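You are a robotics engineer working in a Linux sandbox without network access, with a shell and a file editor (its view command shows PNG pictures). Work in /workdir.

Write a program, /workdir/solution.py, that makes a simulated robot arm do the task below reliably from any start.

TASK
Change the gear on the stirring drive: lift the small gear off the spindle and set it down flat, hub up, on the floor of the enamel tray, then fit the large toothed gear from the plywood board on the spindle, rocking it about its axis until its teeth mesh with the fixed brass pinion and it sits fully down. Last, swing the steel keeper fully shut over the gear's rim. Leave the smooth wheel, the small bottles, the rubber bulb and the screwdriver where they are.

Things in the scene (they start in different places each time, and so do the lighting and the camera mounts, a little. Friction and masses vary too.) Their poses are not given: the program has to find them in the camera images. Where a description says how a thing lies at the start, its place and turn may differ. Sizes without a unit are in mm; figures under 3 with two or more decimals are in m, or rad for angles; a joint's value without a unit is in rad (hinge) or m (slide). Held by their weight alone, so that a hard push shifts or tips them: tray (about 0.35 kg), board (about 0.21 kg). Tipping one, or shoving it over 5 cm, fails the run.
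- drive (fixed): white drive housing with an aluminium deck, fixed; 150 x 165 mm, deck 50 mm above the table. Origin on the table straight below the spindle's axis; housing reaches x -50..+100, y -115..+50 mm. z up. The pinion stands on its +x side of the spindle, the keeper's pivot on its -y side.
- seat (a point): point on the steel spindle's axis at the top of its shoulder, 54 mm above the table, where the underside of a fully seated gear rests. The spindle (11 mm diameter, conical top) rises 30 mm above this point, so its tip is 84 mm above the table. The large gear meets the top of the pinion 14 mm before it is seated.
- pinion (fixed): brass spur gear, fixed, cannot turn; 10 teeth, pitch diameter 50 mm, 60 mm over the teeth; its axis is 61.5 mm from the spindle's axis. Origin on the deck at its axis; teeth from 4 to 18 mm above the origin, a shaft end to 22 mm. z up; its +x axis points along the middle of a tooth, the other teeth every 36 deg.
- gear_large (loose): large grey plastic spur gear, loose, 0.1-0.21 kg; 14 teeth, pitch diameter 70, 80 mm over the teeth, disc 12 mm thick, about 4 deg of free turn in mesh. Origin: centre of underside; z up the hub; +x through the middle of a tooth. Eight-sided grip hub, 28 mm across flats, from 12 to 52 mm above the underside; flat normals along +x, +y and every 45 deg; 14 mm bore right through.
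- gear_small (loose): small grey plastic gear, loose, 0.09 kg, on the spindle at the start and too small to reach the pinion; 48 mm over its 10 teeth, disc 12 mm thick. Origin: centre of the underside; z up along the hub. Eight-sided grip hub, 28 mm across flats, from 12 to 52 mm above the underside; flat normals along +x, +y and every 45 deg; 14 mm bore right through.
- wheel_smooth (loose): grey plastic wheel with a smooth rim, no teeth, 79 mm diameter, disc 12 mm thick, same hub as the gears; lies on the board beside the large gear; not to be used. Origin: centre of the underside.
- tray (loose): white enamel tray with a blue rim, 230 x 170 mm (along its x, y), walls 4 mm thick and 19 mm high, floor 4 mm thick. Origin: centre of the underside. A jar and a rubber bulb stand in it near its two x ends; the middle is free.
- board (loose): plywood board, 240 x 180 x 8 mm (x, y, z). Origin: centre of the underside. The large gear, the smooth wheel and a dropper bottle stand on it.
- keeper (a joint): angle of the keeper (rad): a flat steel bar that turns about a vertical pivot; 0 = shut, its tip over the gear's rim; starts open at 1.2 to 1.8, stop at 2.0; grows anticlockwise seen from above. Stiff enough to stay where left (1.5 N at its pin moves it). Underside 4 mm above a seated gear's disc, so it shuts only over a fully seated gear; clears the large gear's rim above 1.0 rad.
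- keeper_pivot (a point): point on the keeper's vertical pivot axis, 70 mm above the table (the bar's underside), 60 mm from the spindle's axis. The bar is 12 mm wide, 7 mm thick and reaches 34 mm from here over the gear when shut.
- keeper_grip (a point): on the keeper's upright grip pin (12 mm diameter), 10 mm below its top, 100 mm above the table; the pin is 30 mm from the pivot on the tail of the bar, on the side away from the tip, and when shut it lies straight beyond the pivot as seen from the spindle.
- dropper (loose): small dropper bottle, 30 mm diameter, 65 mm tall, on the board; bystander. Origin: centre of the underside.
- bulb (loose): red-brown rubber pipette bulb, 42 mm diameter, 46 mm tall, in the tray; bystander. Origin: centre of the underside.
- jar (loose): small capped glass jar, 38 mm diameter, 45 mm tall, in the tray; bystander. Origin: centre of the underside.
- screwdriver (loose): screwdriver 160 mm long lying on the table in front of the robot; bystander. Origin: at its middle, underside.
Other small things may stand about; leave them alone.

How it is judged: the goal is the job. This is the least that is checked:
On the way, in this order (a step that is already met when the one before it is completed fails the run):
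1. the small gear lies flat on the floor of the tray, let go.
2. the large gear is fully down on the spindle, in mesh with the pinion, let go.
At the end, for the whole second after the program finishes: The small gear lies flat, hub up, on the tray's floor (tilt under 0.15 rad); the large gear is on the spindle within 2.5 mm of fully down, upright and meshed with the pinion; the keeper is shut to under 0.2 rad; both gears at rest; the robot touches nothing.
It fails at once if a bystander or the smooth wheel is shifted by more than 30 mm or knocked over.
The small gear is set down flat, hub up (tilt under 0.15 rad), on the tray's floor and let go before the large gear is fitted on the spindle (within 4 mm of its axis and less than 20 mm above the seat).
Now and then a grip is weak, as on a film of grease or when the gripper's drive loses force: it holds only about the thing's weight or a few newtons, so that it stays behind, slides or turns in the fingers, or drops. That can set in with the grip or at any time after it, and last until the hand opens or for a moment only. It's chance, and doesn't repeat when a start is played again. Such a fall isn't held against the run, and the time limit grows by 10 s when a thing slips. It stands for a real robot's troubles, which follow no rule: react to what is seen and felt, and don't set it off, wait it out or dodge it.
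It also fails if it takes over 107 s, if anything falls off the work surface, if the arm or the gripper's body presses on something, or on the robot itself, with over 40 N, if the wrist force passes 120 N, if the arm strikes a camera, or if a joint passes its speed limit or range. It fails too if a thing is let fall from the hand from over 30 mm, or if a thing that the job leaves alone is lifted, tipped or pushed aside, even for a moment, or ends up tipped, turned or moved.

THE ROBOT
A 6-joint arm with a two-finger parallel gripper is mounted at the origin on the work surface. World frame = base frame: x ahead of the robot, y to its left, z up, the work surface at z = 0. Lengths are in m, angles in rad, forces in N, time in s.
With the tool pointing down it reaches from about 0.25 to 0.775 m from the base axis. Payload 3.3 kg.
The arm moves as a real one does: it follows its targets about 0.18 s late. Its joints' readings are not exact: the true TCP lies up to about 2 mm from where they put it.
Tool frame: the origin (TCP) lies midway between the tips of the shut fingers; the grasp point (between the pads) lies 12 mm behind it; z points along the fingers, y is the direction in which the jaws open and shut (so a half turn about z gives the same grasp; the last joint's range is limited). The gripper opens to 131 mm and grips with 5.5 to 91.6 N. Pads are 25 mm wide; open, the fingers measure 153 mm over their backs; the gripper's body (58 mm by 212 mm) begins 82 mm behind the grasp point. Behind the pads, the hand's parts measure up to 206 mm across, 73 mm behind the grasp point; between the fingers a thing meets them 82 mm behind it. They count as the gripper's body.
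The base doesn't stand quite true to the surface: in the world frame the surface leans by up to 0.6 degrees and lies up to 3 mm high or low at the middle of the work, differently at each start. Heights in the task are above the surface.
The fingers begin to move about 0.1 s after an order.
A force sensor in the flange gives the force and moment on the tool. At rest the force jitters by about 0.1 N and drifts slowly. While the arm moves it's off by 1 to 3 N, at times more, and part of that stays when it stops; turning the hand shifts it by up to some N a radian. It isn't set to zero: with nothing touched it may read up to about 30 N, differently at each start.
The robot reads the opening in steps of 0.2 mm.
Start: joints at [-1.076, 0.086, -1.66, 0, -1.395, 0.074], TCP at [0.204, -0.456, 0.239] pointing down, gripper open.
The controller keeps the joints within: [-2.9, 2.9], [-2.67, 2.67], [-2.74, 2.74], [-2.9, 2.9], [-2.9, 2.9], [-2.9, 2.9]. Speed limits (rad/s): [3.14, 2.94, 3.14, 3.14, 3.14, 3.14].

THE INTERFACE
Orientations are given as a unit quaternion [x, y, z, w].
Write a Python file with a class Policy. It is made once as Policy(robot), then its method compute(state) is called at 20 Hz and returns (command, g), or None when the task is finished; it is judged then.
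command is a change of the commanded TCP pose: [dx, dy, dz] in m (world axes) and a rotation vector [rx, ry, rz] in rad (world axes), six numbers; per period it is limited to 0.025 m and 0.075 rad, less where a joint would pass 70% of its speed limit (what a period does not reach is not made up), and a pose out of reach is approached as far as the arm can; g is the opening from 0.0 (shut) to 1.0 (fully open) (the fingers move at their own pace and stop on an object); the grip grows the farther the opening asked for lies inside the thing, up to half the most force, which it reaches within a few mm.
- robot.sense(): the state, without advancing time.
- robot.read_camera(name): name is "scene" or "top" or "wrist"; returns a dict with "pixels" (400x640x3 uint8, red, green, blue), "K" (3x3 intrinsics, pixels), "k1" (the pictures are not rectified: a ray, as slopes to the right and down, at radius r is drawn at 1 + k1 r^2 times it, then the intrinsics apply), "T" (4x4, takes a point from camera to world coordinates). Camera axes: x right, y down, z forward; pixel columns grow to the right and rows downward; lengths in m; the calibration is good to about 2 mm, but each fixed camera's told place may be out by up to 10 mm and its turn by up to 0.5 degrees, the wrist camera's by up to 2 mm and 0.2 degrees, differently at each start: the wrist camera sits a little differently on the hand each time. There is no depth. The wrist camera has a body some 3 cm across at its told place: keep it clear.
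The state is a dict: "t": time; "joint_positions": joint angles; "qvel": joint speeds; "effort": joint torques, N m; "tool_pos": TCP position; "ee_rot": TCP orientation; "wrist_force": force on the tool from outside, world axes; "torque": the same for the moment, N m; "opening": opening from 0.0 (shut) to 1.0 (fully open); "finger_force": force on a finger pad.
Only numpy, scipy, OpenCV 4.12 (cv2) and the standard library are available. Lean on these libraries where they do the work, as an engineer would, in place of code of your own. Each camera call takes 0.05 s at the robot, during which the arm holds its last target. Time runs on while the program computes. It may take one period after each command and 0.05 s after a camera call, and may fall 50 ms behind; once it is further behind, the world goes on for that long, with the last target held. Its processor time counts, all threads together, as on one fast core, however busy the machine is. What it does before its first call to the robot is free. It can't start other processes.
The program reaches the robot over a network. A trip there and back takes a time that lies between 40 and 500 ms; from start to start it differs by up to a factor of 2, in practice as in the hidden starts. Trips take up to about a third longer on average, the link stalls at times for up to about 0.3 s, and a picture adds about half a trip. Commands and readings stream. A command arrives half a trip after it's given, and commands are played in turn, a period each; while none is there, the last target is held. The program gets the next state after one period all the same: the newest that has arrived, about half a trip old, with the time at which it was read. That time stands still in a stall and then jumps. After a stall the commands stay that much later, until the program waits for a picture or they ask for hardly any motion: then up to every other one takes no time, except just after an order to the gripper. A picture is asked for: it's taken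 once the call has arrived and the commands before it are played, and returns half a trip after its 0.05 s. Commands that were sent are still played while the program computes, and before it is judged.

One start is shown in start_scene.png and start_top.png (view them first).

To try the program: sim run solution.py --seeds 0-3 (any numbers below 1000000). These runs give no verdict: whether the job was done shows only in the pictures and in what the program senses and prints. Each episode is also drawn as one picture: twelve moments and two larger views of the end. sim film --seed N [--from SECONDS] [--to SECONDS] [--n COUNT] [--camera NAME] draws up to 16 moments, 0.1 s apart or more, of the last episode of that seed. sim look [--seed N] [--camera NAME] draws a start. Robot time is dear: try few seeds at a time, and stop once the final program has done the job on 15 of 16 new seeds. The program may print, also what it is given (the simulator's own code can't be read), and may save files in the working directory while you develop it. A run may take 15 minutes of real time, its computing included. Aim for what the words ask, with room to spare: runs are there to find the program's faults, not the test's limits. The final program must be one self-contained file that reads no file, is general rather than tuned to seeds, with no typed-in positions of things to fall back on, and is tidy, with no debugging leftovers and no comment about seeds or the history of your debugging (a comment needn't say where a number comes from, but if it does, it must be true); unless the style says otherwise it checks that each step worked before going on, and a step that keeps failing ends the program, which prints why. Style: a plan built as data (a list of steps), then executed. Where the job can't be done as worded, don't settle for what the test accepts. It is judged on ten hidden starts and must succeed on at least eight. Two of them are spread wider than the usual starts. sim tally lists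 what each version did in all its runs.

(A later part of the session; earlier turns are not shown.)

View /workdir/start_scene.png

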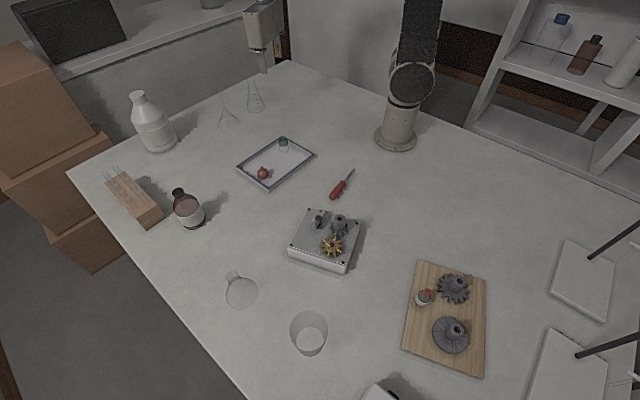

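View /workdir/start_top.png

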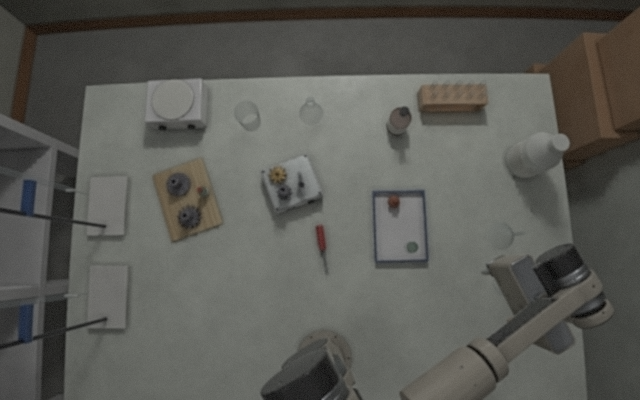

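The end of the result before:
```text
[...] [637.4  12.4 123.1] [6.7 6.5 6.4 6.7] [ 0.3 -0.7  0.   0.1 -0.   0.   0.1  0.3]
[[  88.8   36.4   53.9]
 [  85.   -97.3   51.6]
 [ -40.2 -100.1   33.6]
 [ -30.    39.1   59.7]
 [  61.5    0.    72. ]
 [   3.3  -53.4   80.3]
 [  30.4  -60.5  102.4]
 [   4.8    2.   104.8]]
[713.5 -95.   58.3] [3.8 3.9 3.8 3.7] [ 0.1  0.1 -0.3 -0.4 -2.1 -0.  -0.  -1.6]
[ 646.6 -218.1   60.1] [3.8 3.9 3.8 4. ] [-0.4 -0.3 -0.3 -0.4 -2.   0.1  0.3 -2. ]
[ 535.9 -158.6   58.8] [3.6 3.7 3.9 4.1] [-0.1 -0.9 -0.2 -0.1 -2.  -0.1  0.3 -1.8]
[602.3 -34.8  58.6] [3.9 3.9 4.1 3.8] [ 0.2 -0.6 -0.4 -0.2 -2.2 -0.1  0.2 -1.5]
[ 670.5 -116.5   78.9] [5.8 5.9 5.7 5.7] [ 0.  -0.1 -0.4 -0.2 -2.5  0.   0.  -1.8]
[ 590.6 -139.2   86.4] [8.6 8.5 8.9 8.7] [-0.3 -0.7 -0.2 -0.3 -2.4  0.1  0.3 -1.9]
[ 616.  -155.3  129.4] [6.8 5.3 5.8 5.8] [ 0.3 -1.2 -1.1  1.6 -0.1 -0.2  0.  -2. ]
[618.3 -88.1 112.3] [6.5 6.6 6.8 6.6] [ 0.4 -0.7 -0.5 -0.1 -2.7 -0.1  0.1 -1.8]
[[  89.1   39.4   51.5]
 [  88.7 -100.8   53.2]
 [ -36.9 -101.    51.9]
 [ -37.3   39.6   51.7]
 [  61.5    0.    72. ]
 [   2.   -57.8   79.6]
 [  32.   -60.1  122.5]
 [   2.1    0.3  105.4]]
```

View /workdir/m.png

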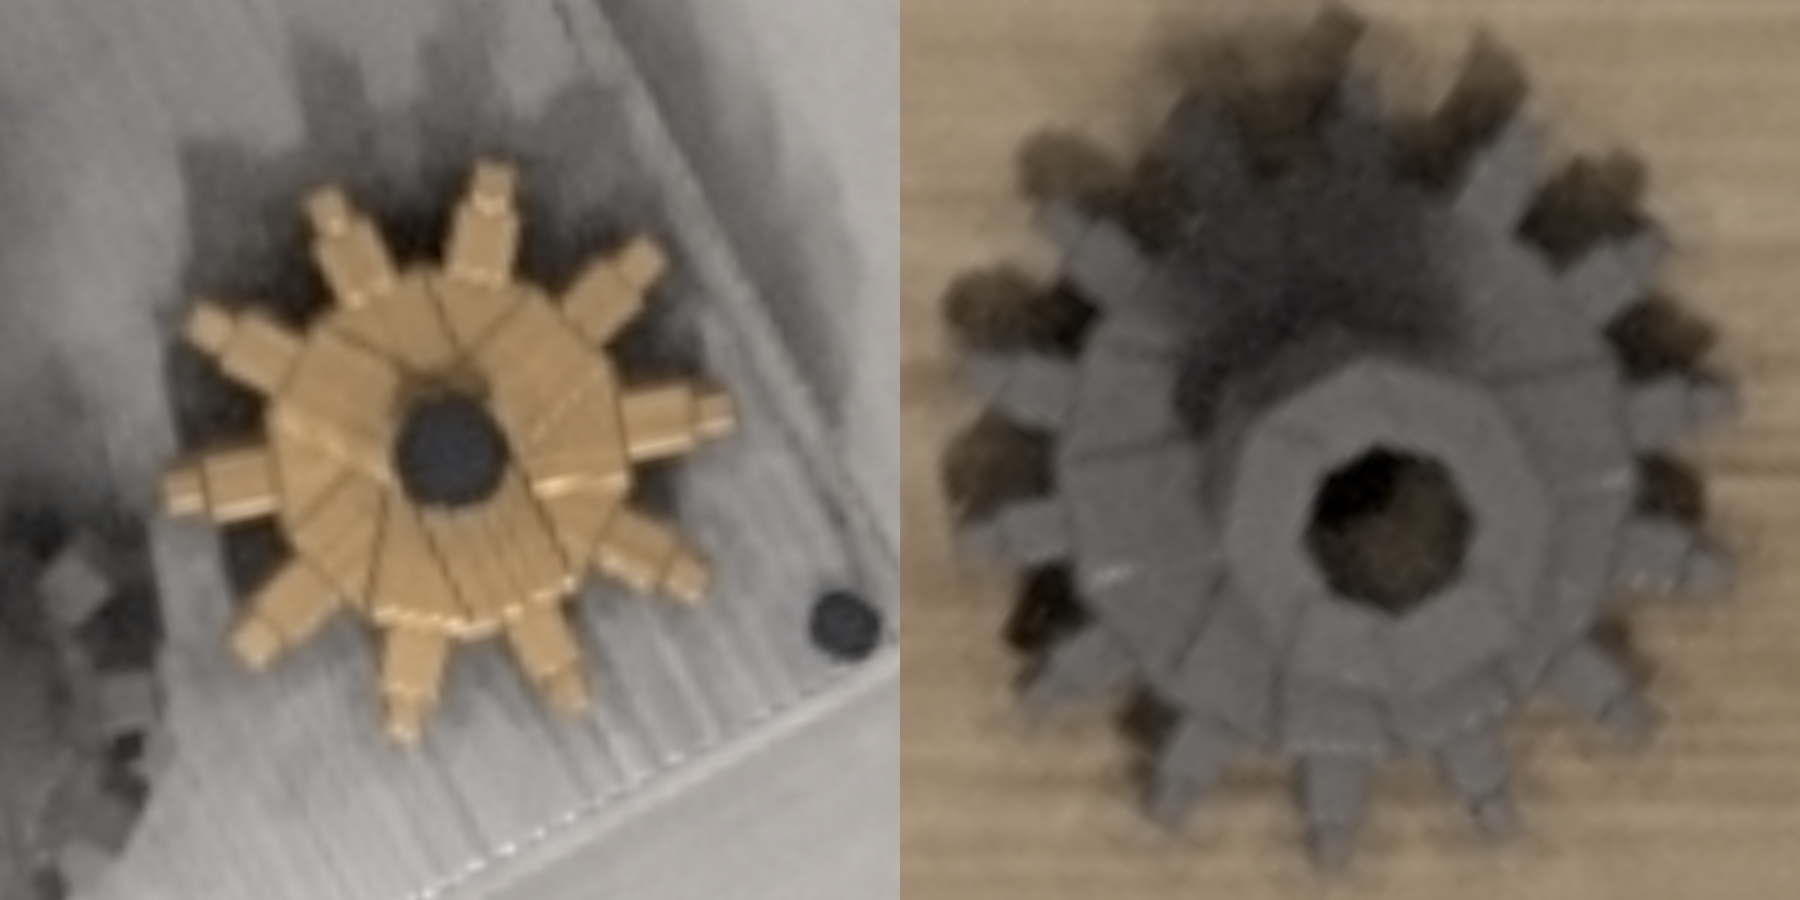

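```bash
cd /workdir; cat > dev/vision.py <<'E'
from dataclasses import dataclass

import cv2
import numpy as np
from scipy.spatial.transform import Rotation

MM = 0.001
UP = np.array([0.0, 0.0, 1.0])

# Geometry of the parts. Poses are [x, y, z, yaw, tilt about x, tilt about y].
DISC, HUB_TOP, HUB_R, BORE_R = 12 * MM, 52 * MM, 14 * MM, 7 * MM
SEAT, SPINDLE_TIP, DECK, PINION_TOP = 54 * MM, 84 * MM, 50 * MM, 68 * MM
PINION_AXIS, PINION_TEETH = np.array([61.5, 0, 0]) * MM, 10
PIVOT, PIN_ARM, PIN_R, PIN_TOP = np.array([0, -60, 0]) * MM, 30 * MM, 6 * MM, 110 * MM
BAR_TOP, BAR_REACH, BAR_HALF = 77 * MM, 34 * MM, 6 * MM
# Dark round heads on the drive (x, y, z, radius): deck screws, pinion shaft, pivot cap.
DRIVE_SPOTS = np.array([[90, 40, 51.5, 4], [90, -105, 51.5, 4], [-40, -105, 51.5, 4],
                        [-40, 40, 51.5, 4], [61.5, 0, 72, 6], [0, -60, 80, 9]]) * MM
TRAY_FLOOR, TRAY_RIM, BOARD_TOP = 4 * MM, 19 * MM, 8 * MM


def wrap(angle, period=2 * np.pi):
    return (angle + period / 2) % period - period / 2


def heading(angle):
    return np.stack([np.cos(angle), np.sin(angle), np.zeros_like(angle)], -1)


def turn(yaw):
    return Rotation.from_rotvec(yaw * UP)


def upright(position, yaw=0.0):
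    return np.r_[position, yaw, 0.0, 0.0]


def attitude(pose):
    return Rotation.from_rotvec([pose[4], pose[5], 0.0]) * turn(pose[3])


def placed(pose, points):
    return attitude(pose).apply(points) + pose[:3]


def outline(corners, z, spacing=1.5 * MM):
    """Samples of a closed anticlockwise polygon, as rows of point and tangent."""
    rows = []
    for a, b in zip(corners, np.roll(corners, -1, 0)):
        length = np.linalg.norm(b - a)
        count = int(round(length / spacing))
        rows += [[*(a + (b - a) * (i + 0.5) / count), z, *(b - a) / length, 0] for i in range(count)]
    return np.array(rows)


def circle(x, y, z, radius, count=20):
    angles = np.arange(count) * 2 * np.pi / count
    return np.hstack([[x, y, z] + radius * heading(angles), heading(angles + np.pi / 2)])


def octagon(half_width):
    return heading((np.arange(8) + 0.5) * np.pi / 4)[:, :2] * half_width / np.cos(np.pi / 8)


class Gear:
    """A gear's shape; `profile` runs up one flank of a tooth as (radius, half width) in mm."""

    def __init__(self, name, teeth, profile):
        self.name, self.teeth, self.pitch = name, teeth, 2 * np.pi / teeth
        self.profile = np.array(profile) * MM
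        self.root, self.radius = self.profile[[0, -1], 0]
        tooth = np.vstack([self.profile * [1, -1], self.profile[::-1]])
        tooth = np.c_[tooth, np.zeros(len(tooth))]
        corners = np.vstack([turn(i * self.pitch).apply(tooth)[:, :2] for i in range(teeth)])
        self.rim = outline(corners, DISC, 2.2 * MM)
        self.hub = np.vstack([outline(octagon(HUB_R), HUB_TOP), outline(octagon(BORE_R), HUB_TOP)])

    def in_disc(self, points):
        radius = np.hypot(points[..., 0], points[..., 1])
        angle = wrap(np.arctan2(points[..., 1], points[..., 0]), self.pitch)
        half = np.interp(radius, *self.profile.T, left=1.0, right=-1.0)
        return abs(radius * np.sin(angle)) < half

    def edges(self, eye):
        """The hub's top edges and the disc's silhouette, seen from `eye` in the gear's frame."""
        rim = self.rim.copy()
        facing = (np.cross(rim[:, 3:], UP) * (eye - rim[:, :3])).sum(1) > 0
        rim[facing, 2] = 0.0
        rays = (eye - rim[:, :3]) / (eye[2] - rim[:, 2:3])
        rise = np.linspace(0.25, 1, 4)[:, None, None]
        low = rim[:, :3] + rays * rise * DISC
        high = rim[:, :3] + rays * (DISC + rise * (HUB_TOP - DISC) - rim[:, 2:3])
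        hidden = facing & self.in_disc(low).any(0)
        hidden |= (np.hypot(high[..., 0], high[..., 1]) < HUB_R + 2 * MM).any(0)
        return np.vstack([self.hub, rim[~hidden]])


LARGE = Gear("large gear", 14, [(28.5, 3.2), (35.5, 3.2), (35.6, 1.9), (40, 1.9)])
SMALL = Gear("small gear", 10, [(19.0, 2.6), (24, 2.6)])
DRIVE_EDGES = np.vstack([circle(*spot) for spot in DRIVE_SPOTS])


class View:
    """A picture with its calibration; `shift` corrects the camera's place along its own axes."""

    def __init__(self, shot, shift=(0.0, 0.0)):
        self.K, self.k1, pose = np.asarray(shot["K"]), shot["k1"], np.asarray(shot["T"])
        self.axes = pose[:3, :3]
        self.eye = pose[:3, 3] + self.axes[:, :2] @ shift
        red, green, blue = np.log(shot["pixels"].astype(np.float32) + 12).transpose(2, 0, 1)
        # Channels: brightness, warmth and greenness; the last two hardly change in a shadow.
        image = np.dstack([(red + green + blue) / 3, 2 * (red - blue), 2 * green - red - blue])
        self.image = cv2.GaussianBlur(image, (0, 0), 0.7)

    def project(self, points, shift=(0.0, 0.0)):
        local = (points - self.eye) @ self.axes
        slope = (local[..., :2] - shift) / np.maximum(local[..., 2:], 0.01)
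        square = np.minimum((slope ** 2).sum(-1, keepdims=True), 4.0)
        return slope * (1 + self.k1 * square) * self.K.diagonal()[:2] + self.K[:2, 2]

    def sample(self, pixels):
        return cv2.remap(self.image, pixels.astype(np.float32), None, cv2.INTER_CUBIC,
                         borderMode=cv2.BORDER_REPLICATE)

    def clear(self, pixels):
        """Which pixels of a wrist picture are in the frame and not behind the gripper's body."""
        return ((pixels > 3) & (pixels < [636, self.K[1, 2] + 0.22 * self.K[1, 1]])).all(-1)

    def plan(self, centre, reach, cell):
        """The level plane through `centre` as seen from straight above, and its grid points."""
        xs, ys = (np.arange(-round(r / cell), round(r / cell) + 1) * cell for r in np.broadcast_to(reach, 2))
        grid = centre + np.stack(np.broadcast_arrays(xs[None], ys[:, None], 0.0), -1)
        return self.sample(self.project(grid)), grid


def trace(view, pose, edges):
    """Project model edges: which are in sight, their pixels and their normals in the picture."""
    pixels = view.project(placed(pose, edges[:, :3]))
    along = view.project(placed(pose, edges[:, :3] + 0.1 * MM * edges[:, 3:])) - pixels
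    normals = along[:, ::-1] * [1, -1] / (np.linalg.norm(along, axis=1, keepdims=True) + 1e-12)
    return view.clear(pixels), pixels, normals


def eye_in(pose, view):
    return attitude(pose).inv().apply(view.eye - pose[:3])


def edge_score(views, model, pose):
    """How well the pictures show the model's edges at this pose, from about 0 to 1."""
    scores = [np.zeros(1)]
    for view in views:
        seen, pixels, normals = trace(view, pose, model(eye_in(pose, view)))
        steps = np.stack([normals, -normals, normals[:, ::-1] * [1, -1], normals[:, ::-1] * [-1, 1]], 1)
        values = view.sample(pixels[:, None] + 0.8 * steps)[seen]
        across = ((values[:, 0] - values[:, 1]) ** 2).sum(1)
        along = ((values[:, 2] - values[:, 3]) ** 2).sum(1)
        scores.append((across - along) / (across + along + 0.08 ** 2))
    return float(np.concatenate(scores).mean())


def fit_edges(views, model, pose, slack, reaches=(3, 2, 1.5, 1.5), camera_slack=0.0):
    """Pull a model onto the edges in the pictures.

    `slack` is the uncertainty of each pose number and `reaches` the search distance of each round,
    in pixels. Returns the pose followed by the camera's sideways shift.
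    """
    start, scale = np.r_[pose, 0.0, 0.0], np.r_[slack, camera_slack, camera_slack]
    change = np.zeros(8)
    for reach in reaches:
        now = start + change * scale
        rows, gaps, weights = [np.eye(8)], [-change], [np.ones(8)]
        offsets = np.arange(-reach - 0.75, reach + 0.76, 0.25)
        for view in views:
            edges = model(eye_in(now, view))
            seen, _, normals = trace(view, now, edges)
            if not seen.any():
                continue
            points, normals = edges[seen, :3], normals[seen]
            pixels = [view.project(placed(x, points), x[6:]) for x in [now, *(now + 0.01 * np.diag(scale))]]
            values = view.sample(pixels[0][:, None] + offsets[:, None] * normals[:, None])
            strength = np.linalg.norm(values[:, 6:] - values[:, :-6], axis=2)
            peak = (strength * np.exp(-0.2 * (offsets[3:-3] / reach) ** 2)).argmax(1)
            gap, strength = offsets[3:-3][peak], strength[np.arange(len(peak)), peak]
            rows.append(((np.array(pixels[1:]) - pixels[0]) * normals).sum(2).T / 0.01)
            gaps.append(gap)
            weights.append((abs(gap) < reach) * strength ** 2 / (strength ** 2 + 0.08 ** 2))
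        rows, gaps, weights = np.vstack(rows), np.concatenate(gaps), np.concatenate(weights)
        step = np.zeros(8)
        for width in (reach, 0.5 * reach, 0.3 * reach):
            robust = weights / (1 + ((rows @ step - gaps) / width) ** 2)
            robust[:8] = 1.0
            step = np.linalg.solve(rows.T * robust @ rows, rows.T * robust @ gaps)
        change += step
    return start + change * scale


def best_pose(views, model, poses):
    return max(poses, key=lambda pose: edge_score(views, model, pose))


def spun(pose, angles):
    return [pose + [0, 0, 0, angle, 0, 0] for angle in angles]


def match(field, grid, template, reach, yaws=(0.0,)):
    """Best place and yaw of template(x, y) in a plan view; returns (pose, score)."""
    cell = grid[0, 1, 0] - grid[0, 0, 0]
    axis = np.arange(-round(reach / cell), round(reach / cell) + 1) * cell
    x, y = np.meshgrid(axis, axis)
    best = None, -np.inf
    for yaw in yaws:
        c, s = np.cos(yaw), np.sin(yaw)
        response = cv2.filter2D(field, -1, template(c * x + s * y, c * y - s * x), borderType=cv2.BORDER_CONSTANT)
        _, score, _, (col, row) = cv2.minMaxLoc(response)
        if score > best[1]:
            best = upright(grid[row, col], yaw), score
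    return best


def contrast(inside, outside):
    return (inside / inside.sum() - outside / outside.sum()).astype(np.float32)


def beyond(x, y, half_x, half_y):
    return np.maximum(abs(x) - half_x, abs(y) - half_y)


def warmth(view, centre, reach, cell):
    image, grid = view.plan(centre, reach, cell)
    return image[..., 1] - np.median(image[..., 1]), grid


def find_tray(view, centre, reach, yaws):
    def rim(x, y):
        distance = abs(beyond(x, y, 113 * MM, 83 * MM))
        return contrast(distance < 4.5 * MM, abs(distance - 16 * MM) < 5 * MM)
    field, grid = warmth(view, np.r_[centre[:2], TRAY_RIM], reach, 4 * MM)
    return match(np.clip(-field, 0, 0.5), grid, rim, 0.17, yaws)


def find_board(view, centre, reach, yaws):
    def border(x, y):
        distance = beyond(x, y, 120 * MM, 90 * MM)
        return contrast(abs(distance + 12 * MM) < 12 * MM, abs(distance - 12 * MM) < 10 * MM)
    field, grid = warmth(view, np.r_[centre[:2], BOARD_TOP], reach, 4 * MM)
    return match(np.clip(field, 0, 0.5), grid, border, 0.185, yaws)


def find_pinion(view, centre, reach, cell):
    def spot(x, y):
        return contrast(np.hypot(x, y) < 24 * MM, abs(np.hypot(x, y) - 42 * MM) < 8 * MM)
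    image, grid = view.plan(np.r_[centre[:2], PINION_TOP], reach, cell)
    yellow = image[..., 1] / 2 + image[..., 2]
    return match(np.clip(yellow - np.median(yellow), 0, 0.8), grid, spot, 0.05)


def drive_model(_eye):
    return DRIVE_EDGES


def find_drive(view, near):
    """The drive's pose from one wrist picture: the pinion first, then the screws around it."""
    pinion, _ = find_pinion(view, near, 0.1, 1.5 * MM)
    yaws = np.radians(np.arange(0, 360, 1.0))
    radii = DRIVE_SPOTS[:, 3, None, None] * [[0.5], [1.6]]
    probes = DRIVE_SPOTS[:, None, None, :3] - PINION_AXIS + radii[..., None] * heading(np.arange(8) * np.pi / 4)
    points = np.array([turn(yaw).apply(probes.reshape(-1, 3)) for yaw in yaws]) + [*pinion[:2], 0]
    light = view.sample(view.project(points))[..., 0].reshape(len(yaws), -1, 2, 8)
    darkness = np.percentile(light[:, :, 1], 25, axis=2) - light[:, :, 0].mean(2)
    yaw = yaws[np.clip(darkness, 0, 0.4).sum(1).argmax()]
    pose = upright([*pinion[:2], 0] - turn(yaw).apply(PINION_AXIS), yaw)
    return fit_edges([view], drive_model, pose, [0.01, 0.01, 0.01, 0.1, 0, 0], (4, 3, 2, 1.5))[:6]


def pinion_phase(views, drive):
    """Angle of the pinion's teeth in the drive's frame."""
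    angles = np.radians(np.arange(360.0))
    rings = PINION_AXIS + PINION_TOP * UP + np.arange(21, 29)[:, None, None] * MM * heading(angles)
    points = placed(drive, rings.reshape(-1, 3)).reshape(rings.shape)
    brass = sum(view.sample(view.project(points))[..., 1].sum(0) for view in views)
    return np.angle(brass @ np.exp(1j * PINION_TEETH * angles)) / PINION_TEETH


def keeper_model(angle):
    bar = np.array([[BAR_HALF, -PIN_ARM], [BAR_HALF, BAR_REACH], [-BAR_HALF, BAR_REACH], [-BAR_HALF, -PIN_ARM]])
    edges = outline(bar, BAR_TOP)
    edges = edges[(abs(edges[:, 1]) > 11 * MM) & (edges[:, 1] > -24 * MM)]
    edges = np.vstack([edges, circle(0, -PIN_ARM, PIN_TOP, PIN_R, 30)])
    edges = np.hstack([turn(angle).apply(edges[:, :3]) + PIVOT, turn(angle).apply(edges[:, 3:])])
    return lambda _eye: edges


def keeper_angle(views, drive):
    angles = np.arange(-0.2, 2.05, 0.025)
    scores = [edge_score(views, keeper_model(angle), drive) for angle in angles]
    return angles[np.argmax(scores)], max(scores)


def radial_votes(view, centre, reach, rings):
    """Map of how well edges run around (weight > 0) or across (< 0) rings (from, to, weight)."""
    image, grid = view.plan(centre, reach, MM)
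    gx, gy = (cv2.Sobel(image, -1, *order, scale=0.25) for order in ((1, 0), (0, 1)))
    norm = ((gx * gx + gy * gy).sum(2) + 0.08 ** 2) / np.maximum(view.clear(view.project(grid)), 1e-6)
    x, y = np.meshgrid(*[np.arange(-42, 43) * MM] * 2)
    radius, angle = np.hypot(x, y), np.arctan2(y, x)
    masks = [((radius > low) & (radius < high), weight) for low, high, weight in rings]
    kernel = sum(weight * mask / mask.sum() for mask, weight in masks)
    parts = ((gx * gx - gy * gy).sum(2), np.cos(2 * angle)), (2 * (gx * gy).sum(2), np.sin(2 * angle))
    return sum(cv2.filter2D(field / norm, -1, kernel * wave, borderType=cv2.BORDER_CONSTANT)
               for field, wave in parts), grid


def refine_gear(views, gear, pose, slack):
    """Settle the teeth first, then which tooth lines up with the hub's flats."""
    pose = best_pose(views, gear.edges, spun(pose, np.arange(12) * gear.pitch / 12))
    pose = fit_edges(views, gear.edges, pose, slack)[:6]
    pose = best_pose(views, lambda _eye: gear.hub, spun(pose, np.arange(gear.teeth // 2) * gear.pitch))
    return fit_edges(views, gear.edges, pose, slack, (1.5, 1.5))[:6]


def find_gear(view, gear, near, reach, count=3):
    """The best standing gear with its underside about level with `near`; returns (pose, score)."""
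    hub_rings = [(r - 1.2 * MM, r + 1.8 * MM, 1.0) for r in (BORE_R, HUB_R)]
    disc_rings = [(gear.root - 2 * MM, gear.root + MM, 0.7), (gear.root + 2 * MM, gear.radius - MM, -1.0)]
    votes, grid = radial_votes(view, near + HUB_TOP * UP, reach + 0.04, hub_rings)
    votes += radial_votes(view, near + DISC * UP, reach + 0.04, disc_rings)[0]
    votes[np.linalg.norm(grid[..., :2] - near[:2], axis=2) > reach] = -np.inf
    poses = []
    for _ in range(count):
        _, _, _, (col, row) = cv2.minMaxLoc(votes)
        cv2.circle(votes, (col, row), 12, -1e9, -1)
        guess = upright(grid[row, col] - HUB_TOP * UP)
        poses.append(refine_gear([view], gear, guess, [3 * MM, 3 * MM, 3 * MM, 0.1, 0, 0]))
    pose = best_pose([view], gear.edges, poses)
    return pose, edge_score([view], gear.edges, pose)
E
cat > dev/t1.py <<'E'
import sys,pickle,glob,time; sys.path.insert(0,'dev')
from vision import *
np.set_printoptions(precision=1,suppress=True,linewidth=160)
def S(p): return p*np.array([1e3,1e3,1e3,57.3,57.3,57.3,1e3,1e3])[:len(p)]
def draw(shot,v,items,c,r=70,k=4):
    u=v.project(c).astype(int); im=cv2.copyMakeBorder(shot['pixels'][...,::-1],300,300,300,300,0)[u[1]+300-r:u[1]+300+r,u[0]+300-r:u[0]+300+r]
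    im=cv2.resize(im,None,fx=k,fy=k,interpolation=cv2.INTER_CUBIC)
    for m,p in items:
        s,px,n=trace(v,p,m(eye_in(p,v)))
        for q in px[s]: cv2.circle(im,tuple(np.round((q-u+r+.5)*k-.5).astype(int)),1,(0,255,0),-1)
    return im
if __name__=='__main__':
  rows=[]
  for f in sorted(glob.glob('data/s_*')):
    d,l=pickle.load(open(f,'rb')); top=View(d[0]); c=np.array([.47,0,0]); Y=np.radians(np.arange(0,180,5))
    t=time.process_time(); tr=find_tray(top,c,(.38,.65),Y); bo=find_board(top,c,(.38,.65),Y); pi=find_pinion(top,c,(.33,.45),.004); print(tr,bo,pi,time.process_time()-t)
    D=[x for x in d if x['tag']=='drive']; V=[View(x) for x in D]
    for v in V:
        t=time.process_time(); p=find_drive(v,pi[0]); print('drive',S(p),edge_score([v],drive_model,p),pinion_phase([v],p)*57.3,keeper_angle([v],p),time.process_time()-t)
    for vs in ([0,1,2,3],[2,3],[1,2],[1,3]):
      for tl in (0,.006):
        q=fit_edges([V[i] for i in vs],drive_model,p,[.01,.01,.01,.1,tl,tl],(5,4,3,2,1.5,1.5),.002); print(vs,S(q))
    q=fit_edges(V,drive_model,p,[.01,.01,.01,.1,.006,.006],(5,4,3,2,1.5,1.5),.002)
    V=[View(x,q[6:]) for x in D]; q6=q[:6]; ka=keeper_angle(V,q6); print(ka,[edge_score([v],drive_model,q6) for v in V])
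    for v in V:
        g,s=find_gear(v,SMALL,placed(q6,SEAT*UP),.01,1); print('small',S(g),s)
    g=refine_gear(V,SMALL,g,[.003,.003,.003,.1,0,0]); print(S(g))
    ims=[draw(D[1],V[1],[(drive_model,q6),(keeper_model(ka[0]),q6),(SMALL.edges,g)],placed(q6,[.025,-.03,.05]),110,4)]
    for x in d:
        if x['tag']=='board':
            v=View(x,q[6:]); t=time.process_time(); g,s=find_gear(v,LARGE,bo[0][:3],.13); print('large',S(g),round(g[3]*57.3%45,1),s,time.process_time()-t)
            ims.append(draw(x,v,[(LARGE.edges,g)],g[:3]+.02*UP,55,4))
    rows.append(np.hstack([ims[0],np.vstack([np.hstack(ims[1:3]),np.hstack(ims[3:5])])]))
  cv2.imwrite('m.png',np.vstack(rows))
E
python3 dev/t1.py
```

View /workdir/m.png

```text
(array([0.5, 0.4, 0. , 3.1, 0. , 0. ]), 0.1810528188943863) (array([ 0.4, -0.3,  0. ,  0.3,  0. ,  0. ]), 0.36895206570625305) (array([0.7, 0.1, 0.1, 0. , 0. , 0. ]), 0.4375343322753906) 1.2397062899999998
drive [634.8  12.2  -1.2  30.6   0.    0. ] 0.8050977185614838 -3.2460567312478785 (np.float64(1.4249999999999996), 0.5000601855010308) 0.15597775599999997
drive [634.8  12.   -1.6  30.6   0.    0. ] 0.805331480219837 -3.290828380668954 (np.float64(1.3999999999999997), 0.500895376167335) 0.14244186200000009
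drive [634.9   9.7  -1.1  30.7   0.    0. ] 0.7763677438591966 -3.22923104786607 (np.float64(1.3999999999999997), 0.44291732147678564) 0.14162595099999997
drive [636.9  12.3  -1.8  30.7   0.    0. ] 0.8008666823111605 -3.281767320225438 (np.float64(1.3999999999999997), 0.46293849745583343) 0.1435696369999997
[0, 1, 2, 3] [636.3  10.8  -1.8  30.6   0.    0.    1.2  -1.4]
[0, 1, 2, 3] [635.9  11.   -1.4  30.6   0.3   0.4   1.2  -1.3]
[2, 3] [636.4  10.7  -1.8  30.7   0.    0.    1.1  -1.4]
[2, 3] [636.2  10.9  -1.7  30.7   0.2   0.2   1.1  -1.3]
[1, 2] [636.4  10.9  -1.9  30.6   0.    0.    1.1  -1.6]
[1, 2] [636.1  11.   -1.5  30.7   0.2   0.3   1.1  -1.5]
[1, 3] [636.2  10.7  -2.   30.6   0.    0.    1.3  -1.3]
[1, 3] [635.9  10.9  -1.6  30.6   0.3   0.3   1.3  -1.2]
(np.float64(1.3999999999999997), 0.47826456669886747) [0.8156951920183237, 0.823791977787806, 0.7905561481740805, 0.8119968461575346]
small [636.2  11.   51.5  44.5   0.    0. ] 0.4921434999103407
small [636.4  10.7  51.6  44.3   0.    0. ] 0.5239779415854869
small [636.3  10.6  51.4  44.6   0.    0. ] 0.5618201631756611
small [636.3  10.5  52.3  44.3   0.    0. ] 0.5178664482759627
[636.3  10.7  51.7  44.3   0.    0. ]
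large [ 357.9 -335.9    8.1   53.2    0.     0. ] 8.2 0.41277246871951645 0.297776979
large [ 358.1 -336.4    9.7   53.1    0.     0. ] 8.1 0.423812645219949 0.2309320020000003
large [ 357.8 -336.5    8.4   53.1    0.     0. ] 8.1 0.4351196702502151 0.2338320740000004
large [ 358.  -336.5    8.8   53.1    0.     0. ] 8.1 0.4974531653522865 0.2334151259999997
(array([ 0.4, -0.4,  0. ,  0.1,  0. ,  0. ]), 0.13423745334148407) (array([0.5, 0.3, 0. , 0. , 0. , 0. ]), 0.3832436501979828) (array([ 0.7, -0.1,  0.1,  0. ,  0. ,  0. ]), 0.530110776424408) 1.1256099610000003
drive [616.5 -85.8  -1.4 331.7   0.    0. ] 0.8892554007778483 -16.40649825378402 (np.float64(1.4499999999999997), 0.40713310217345666) 0.14495489299999953
drive [616.7 -85.9  -1.3 331.6   0.    0. ] 0.8867107972133258 -16.24024446303599 (np.float64(1.4499999999999997), 0.39783275214120234) 0.14285457099999999
drive [618.3 -87.3  -1.2 331.7   0.    0. ] 0.8760273137614747 -15.96010739351861 (np.float64(1.4499999999999997), 0.4774805076431012) 0.1428698559999999
drive [617.3 -84.   -1.9 331.6   0.    0. ] 0.8809216158676958 -15.955767966942732 (np.float64(1.4499999999999997), 0.5082649586443928) 0.14370735699999937
[0, 1, 2, 3] [618.4 -85.5  -1.9 331.6   0.    0.   -0.8  -1.7]
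[0, 1, 2, 3] [618.4 -85.2  -1.7 331.6   0.3  -0.   -0.8  -1.7]
[2, 3] [618.4 -85.5  -2.  331.6   0.    0.   -0.8  -1.7]
[2, 3] [618.4 -85.3  -1.8 331.6   0.2   0.   -0.8  -1.7]
[1, 2] [618.5 -85.5  -1.7 331.6   0.    0.   -0.8  -1.7]
[1, 2] [618.5 -85.3  -1.5 331.6   0.2   0.   -0.8  -1.8]
[1, 3] [618.3 -85.4  -2.  331.6   0.    0.   -0.7  -1.6]
[1, 3] [618.4 -85.3  -1.9 331.6   0.2  -0.   -0.7  -1.6]
(np.float64(1.4499999999999997), 0.41991153786809227) [0.8893495578903797, 0.8907447484406558, 0.8826709567022718, 0.8778346493444612]
small [617.7 -84.7  48.9  28.5   0.    0. ] 0.6120523218606219
small [617.7 -84.8  49.5  27.9   0.    0. ] 0.6261156273623263
small [618.  -85.5  51.2  28.1   0.    0. ] 0.6322278096614515
small [618.  -84.6  48.7  27.3   0.    0. ] 0.6164824833803169
[618.  -85.1  50.2  27.9   0.    0. ]
large [564.3 382.7   9.1  15.3   0.    0. ] 15.3 0.4918178548126753 0.26795858699999986
large [564.6 382.7   8.5  15.2   0.    0. ] 15.2 0.4861437978551243 0.23888408299999941
large [564.4 382.3  10.4  15.    0.    0. ] 15.0 0.5054912056252014 0.24651585599999937
large [564.4 382.4   9.3  15.1   0.    0. ] 15.1 0.4413421018550374 0.24824647700000035
```

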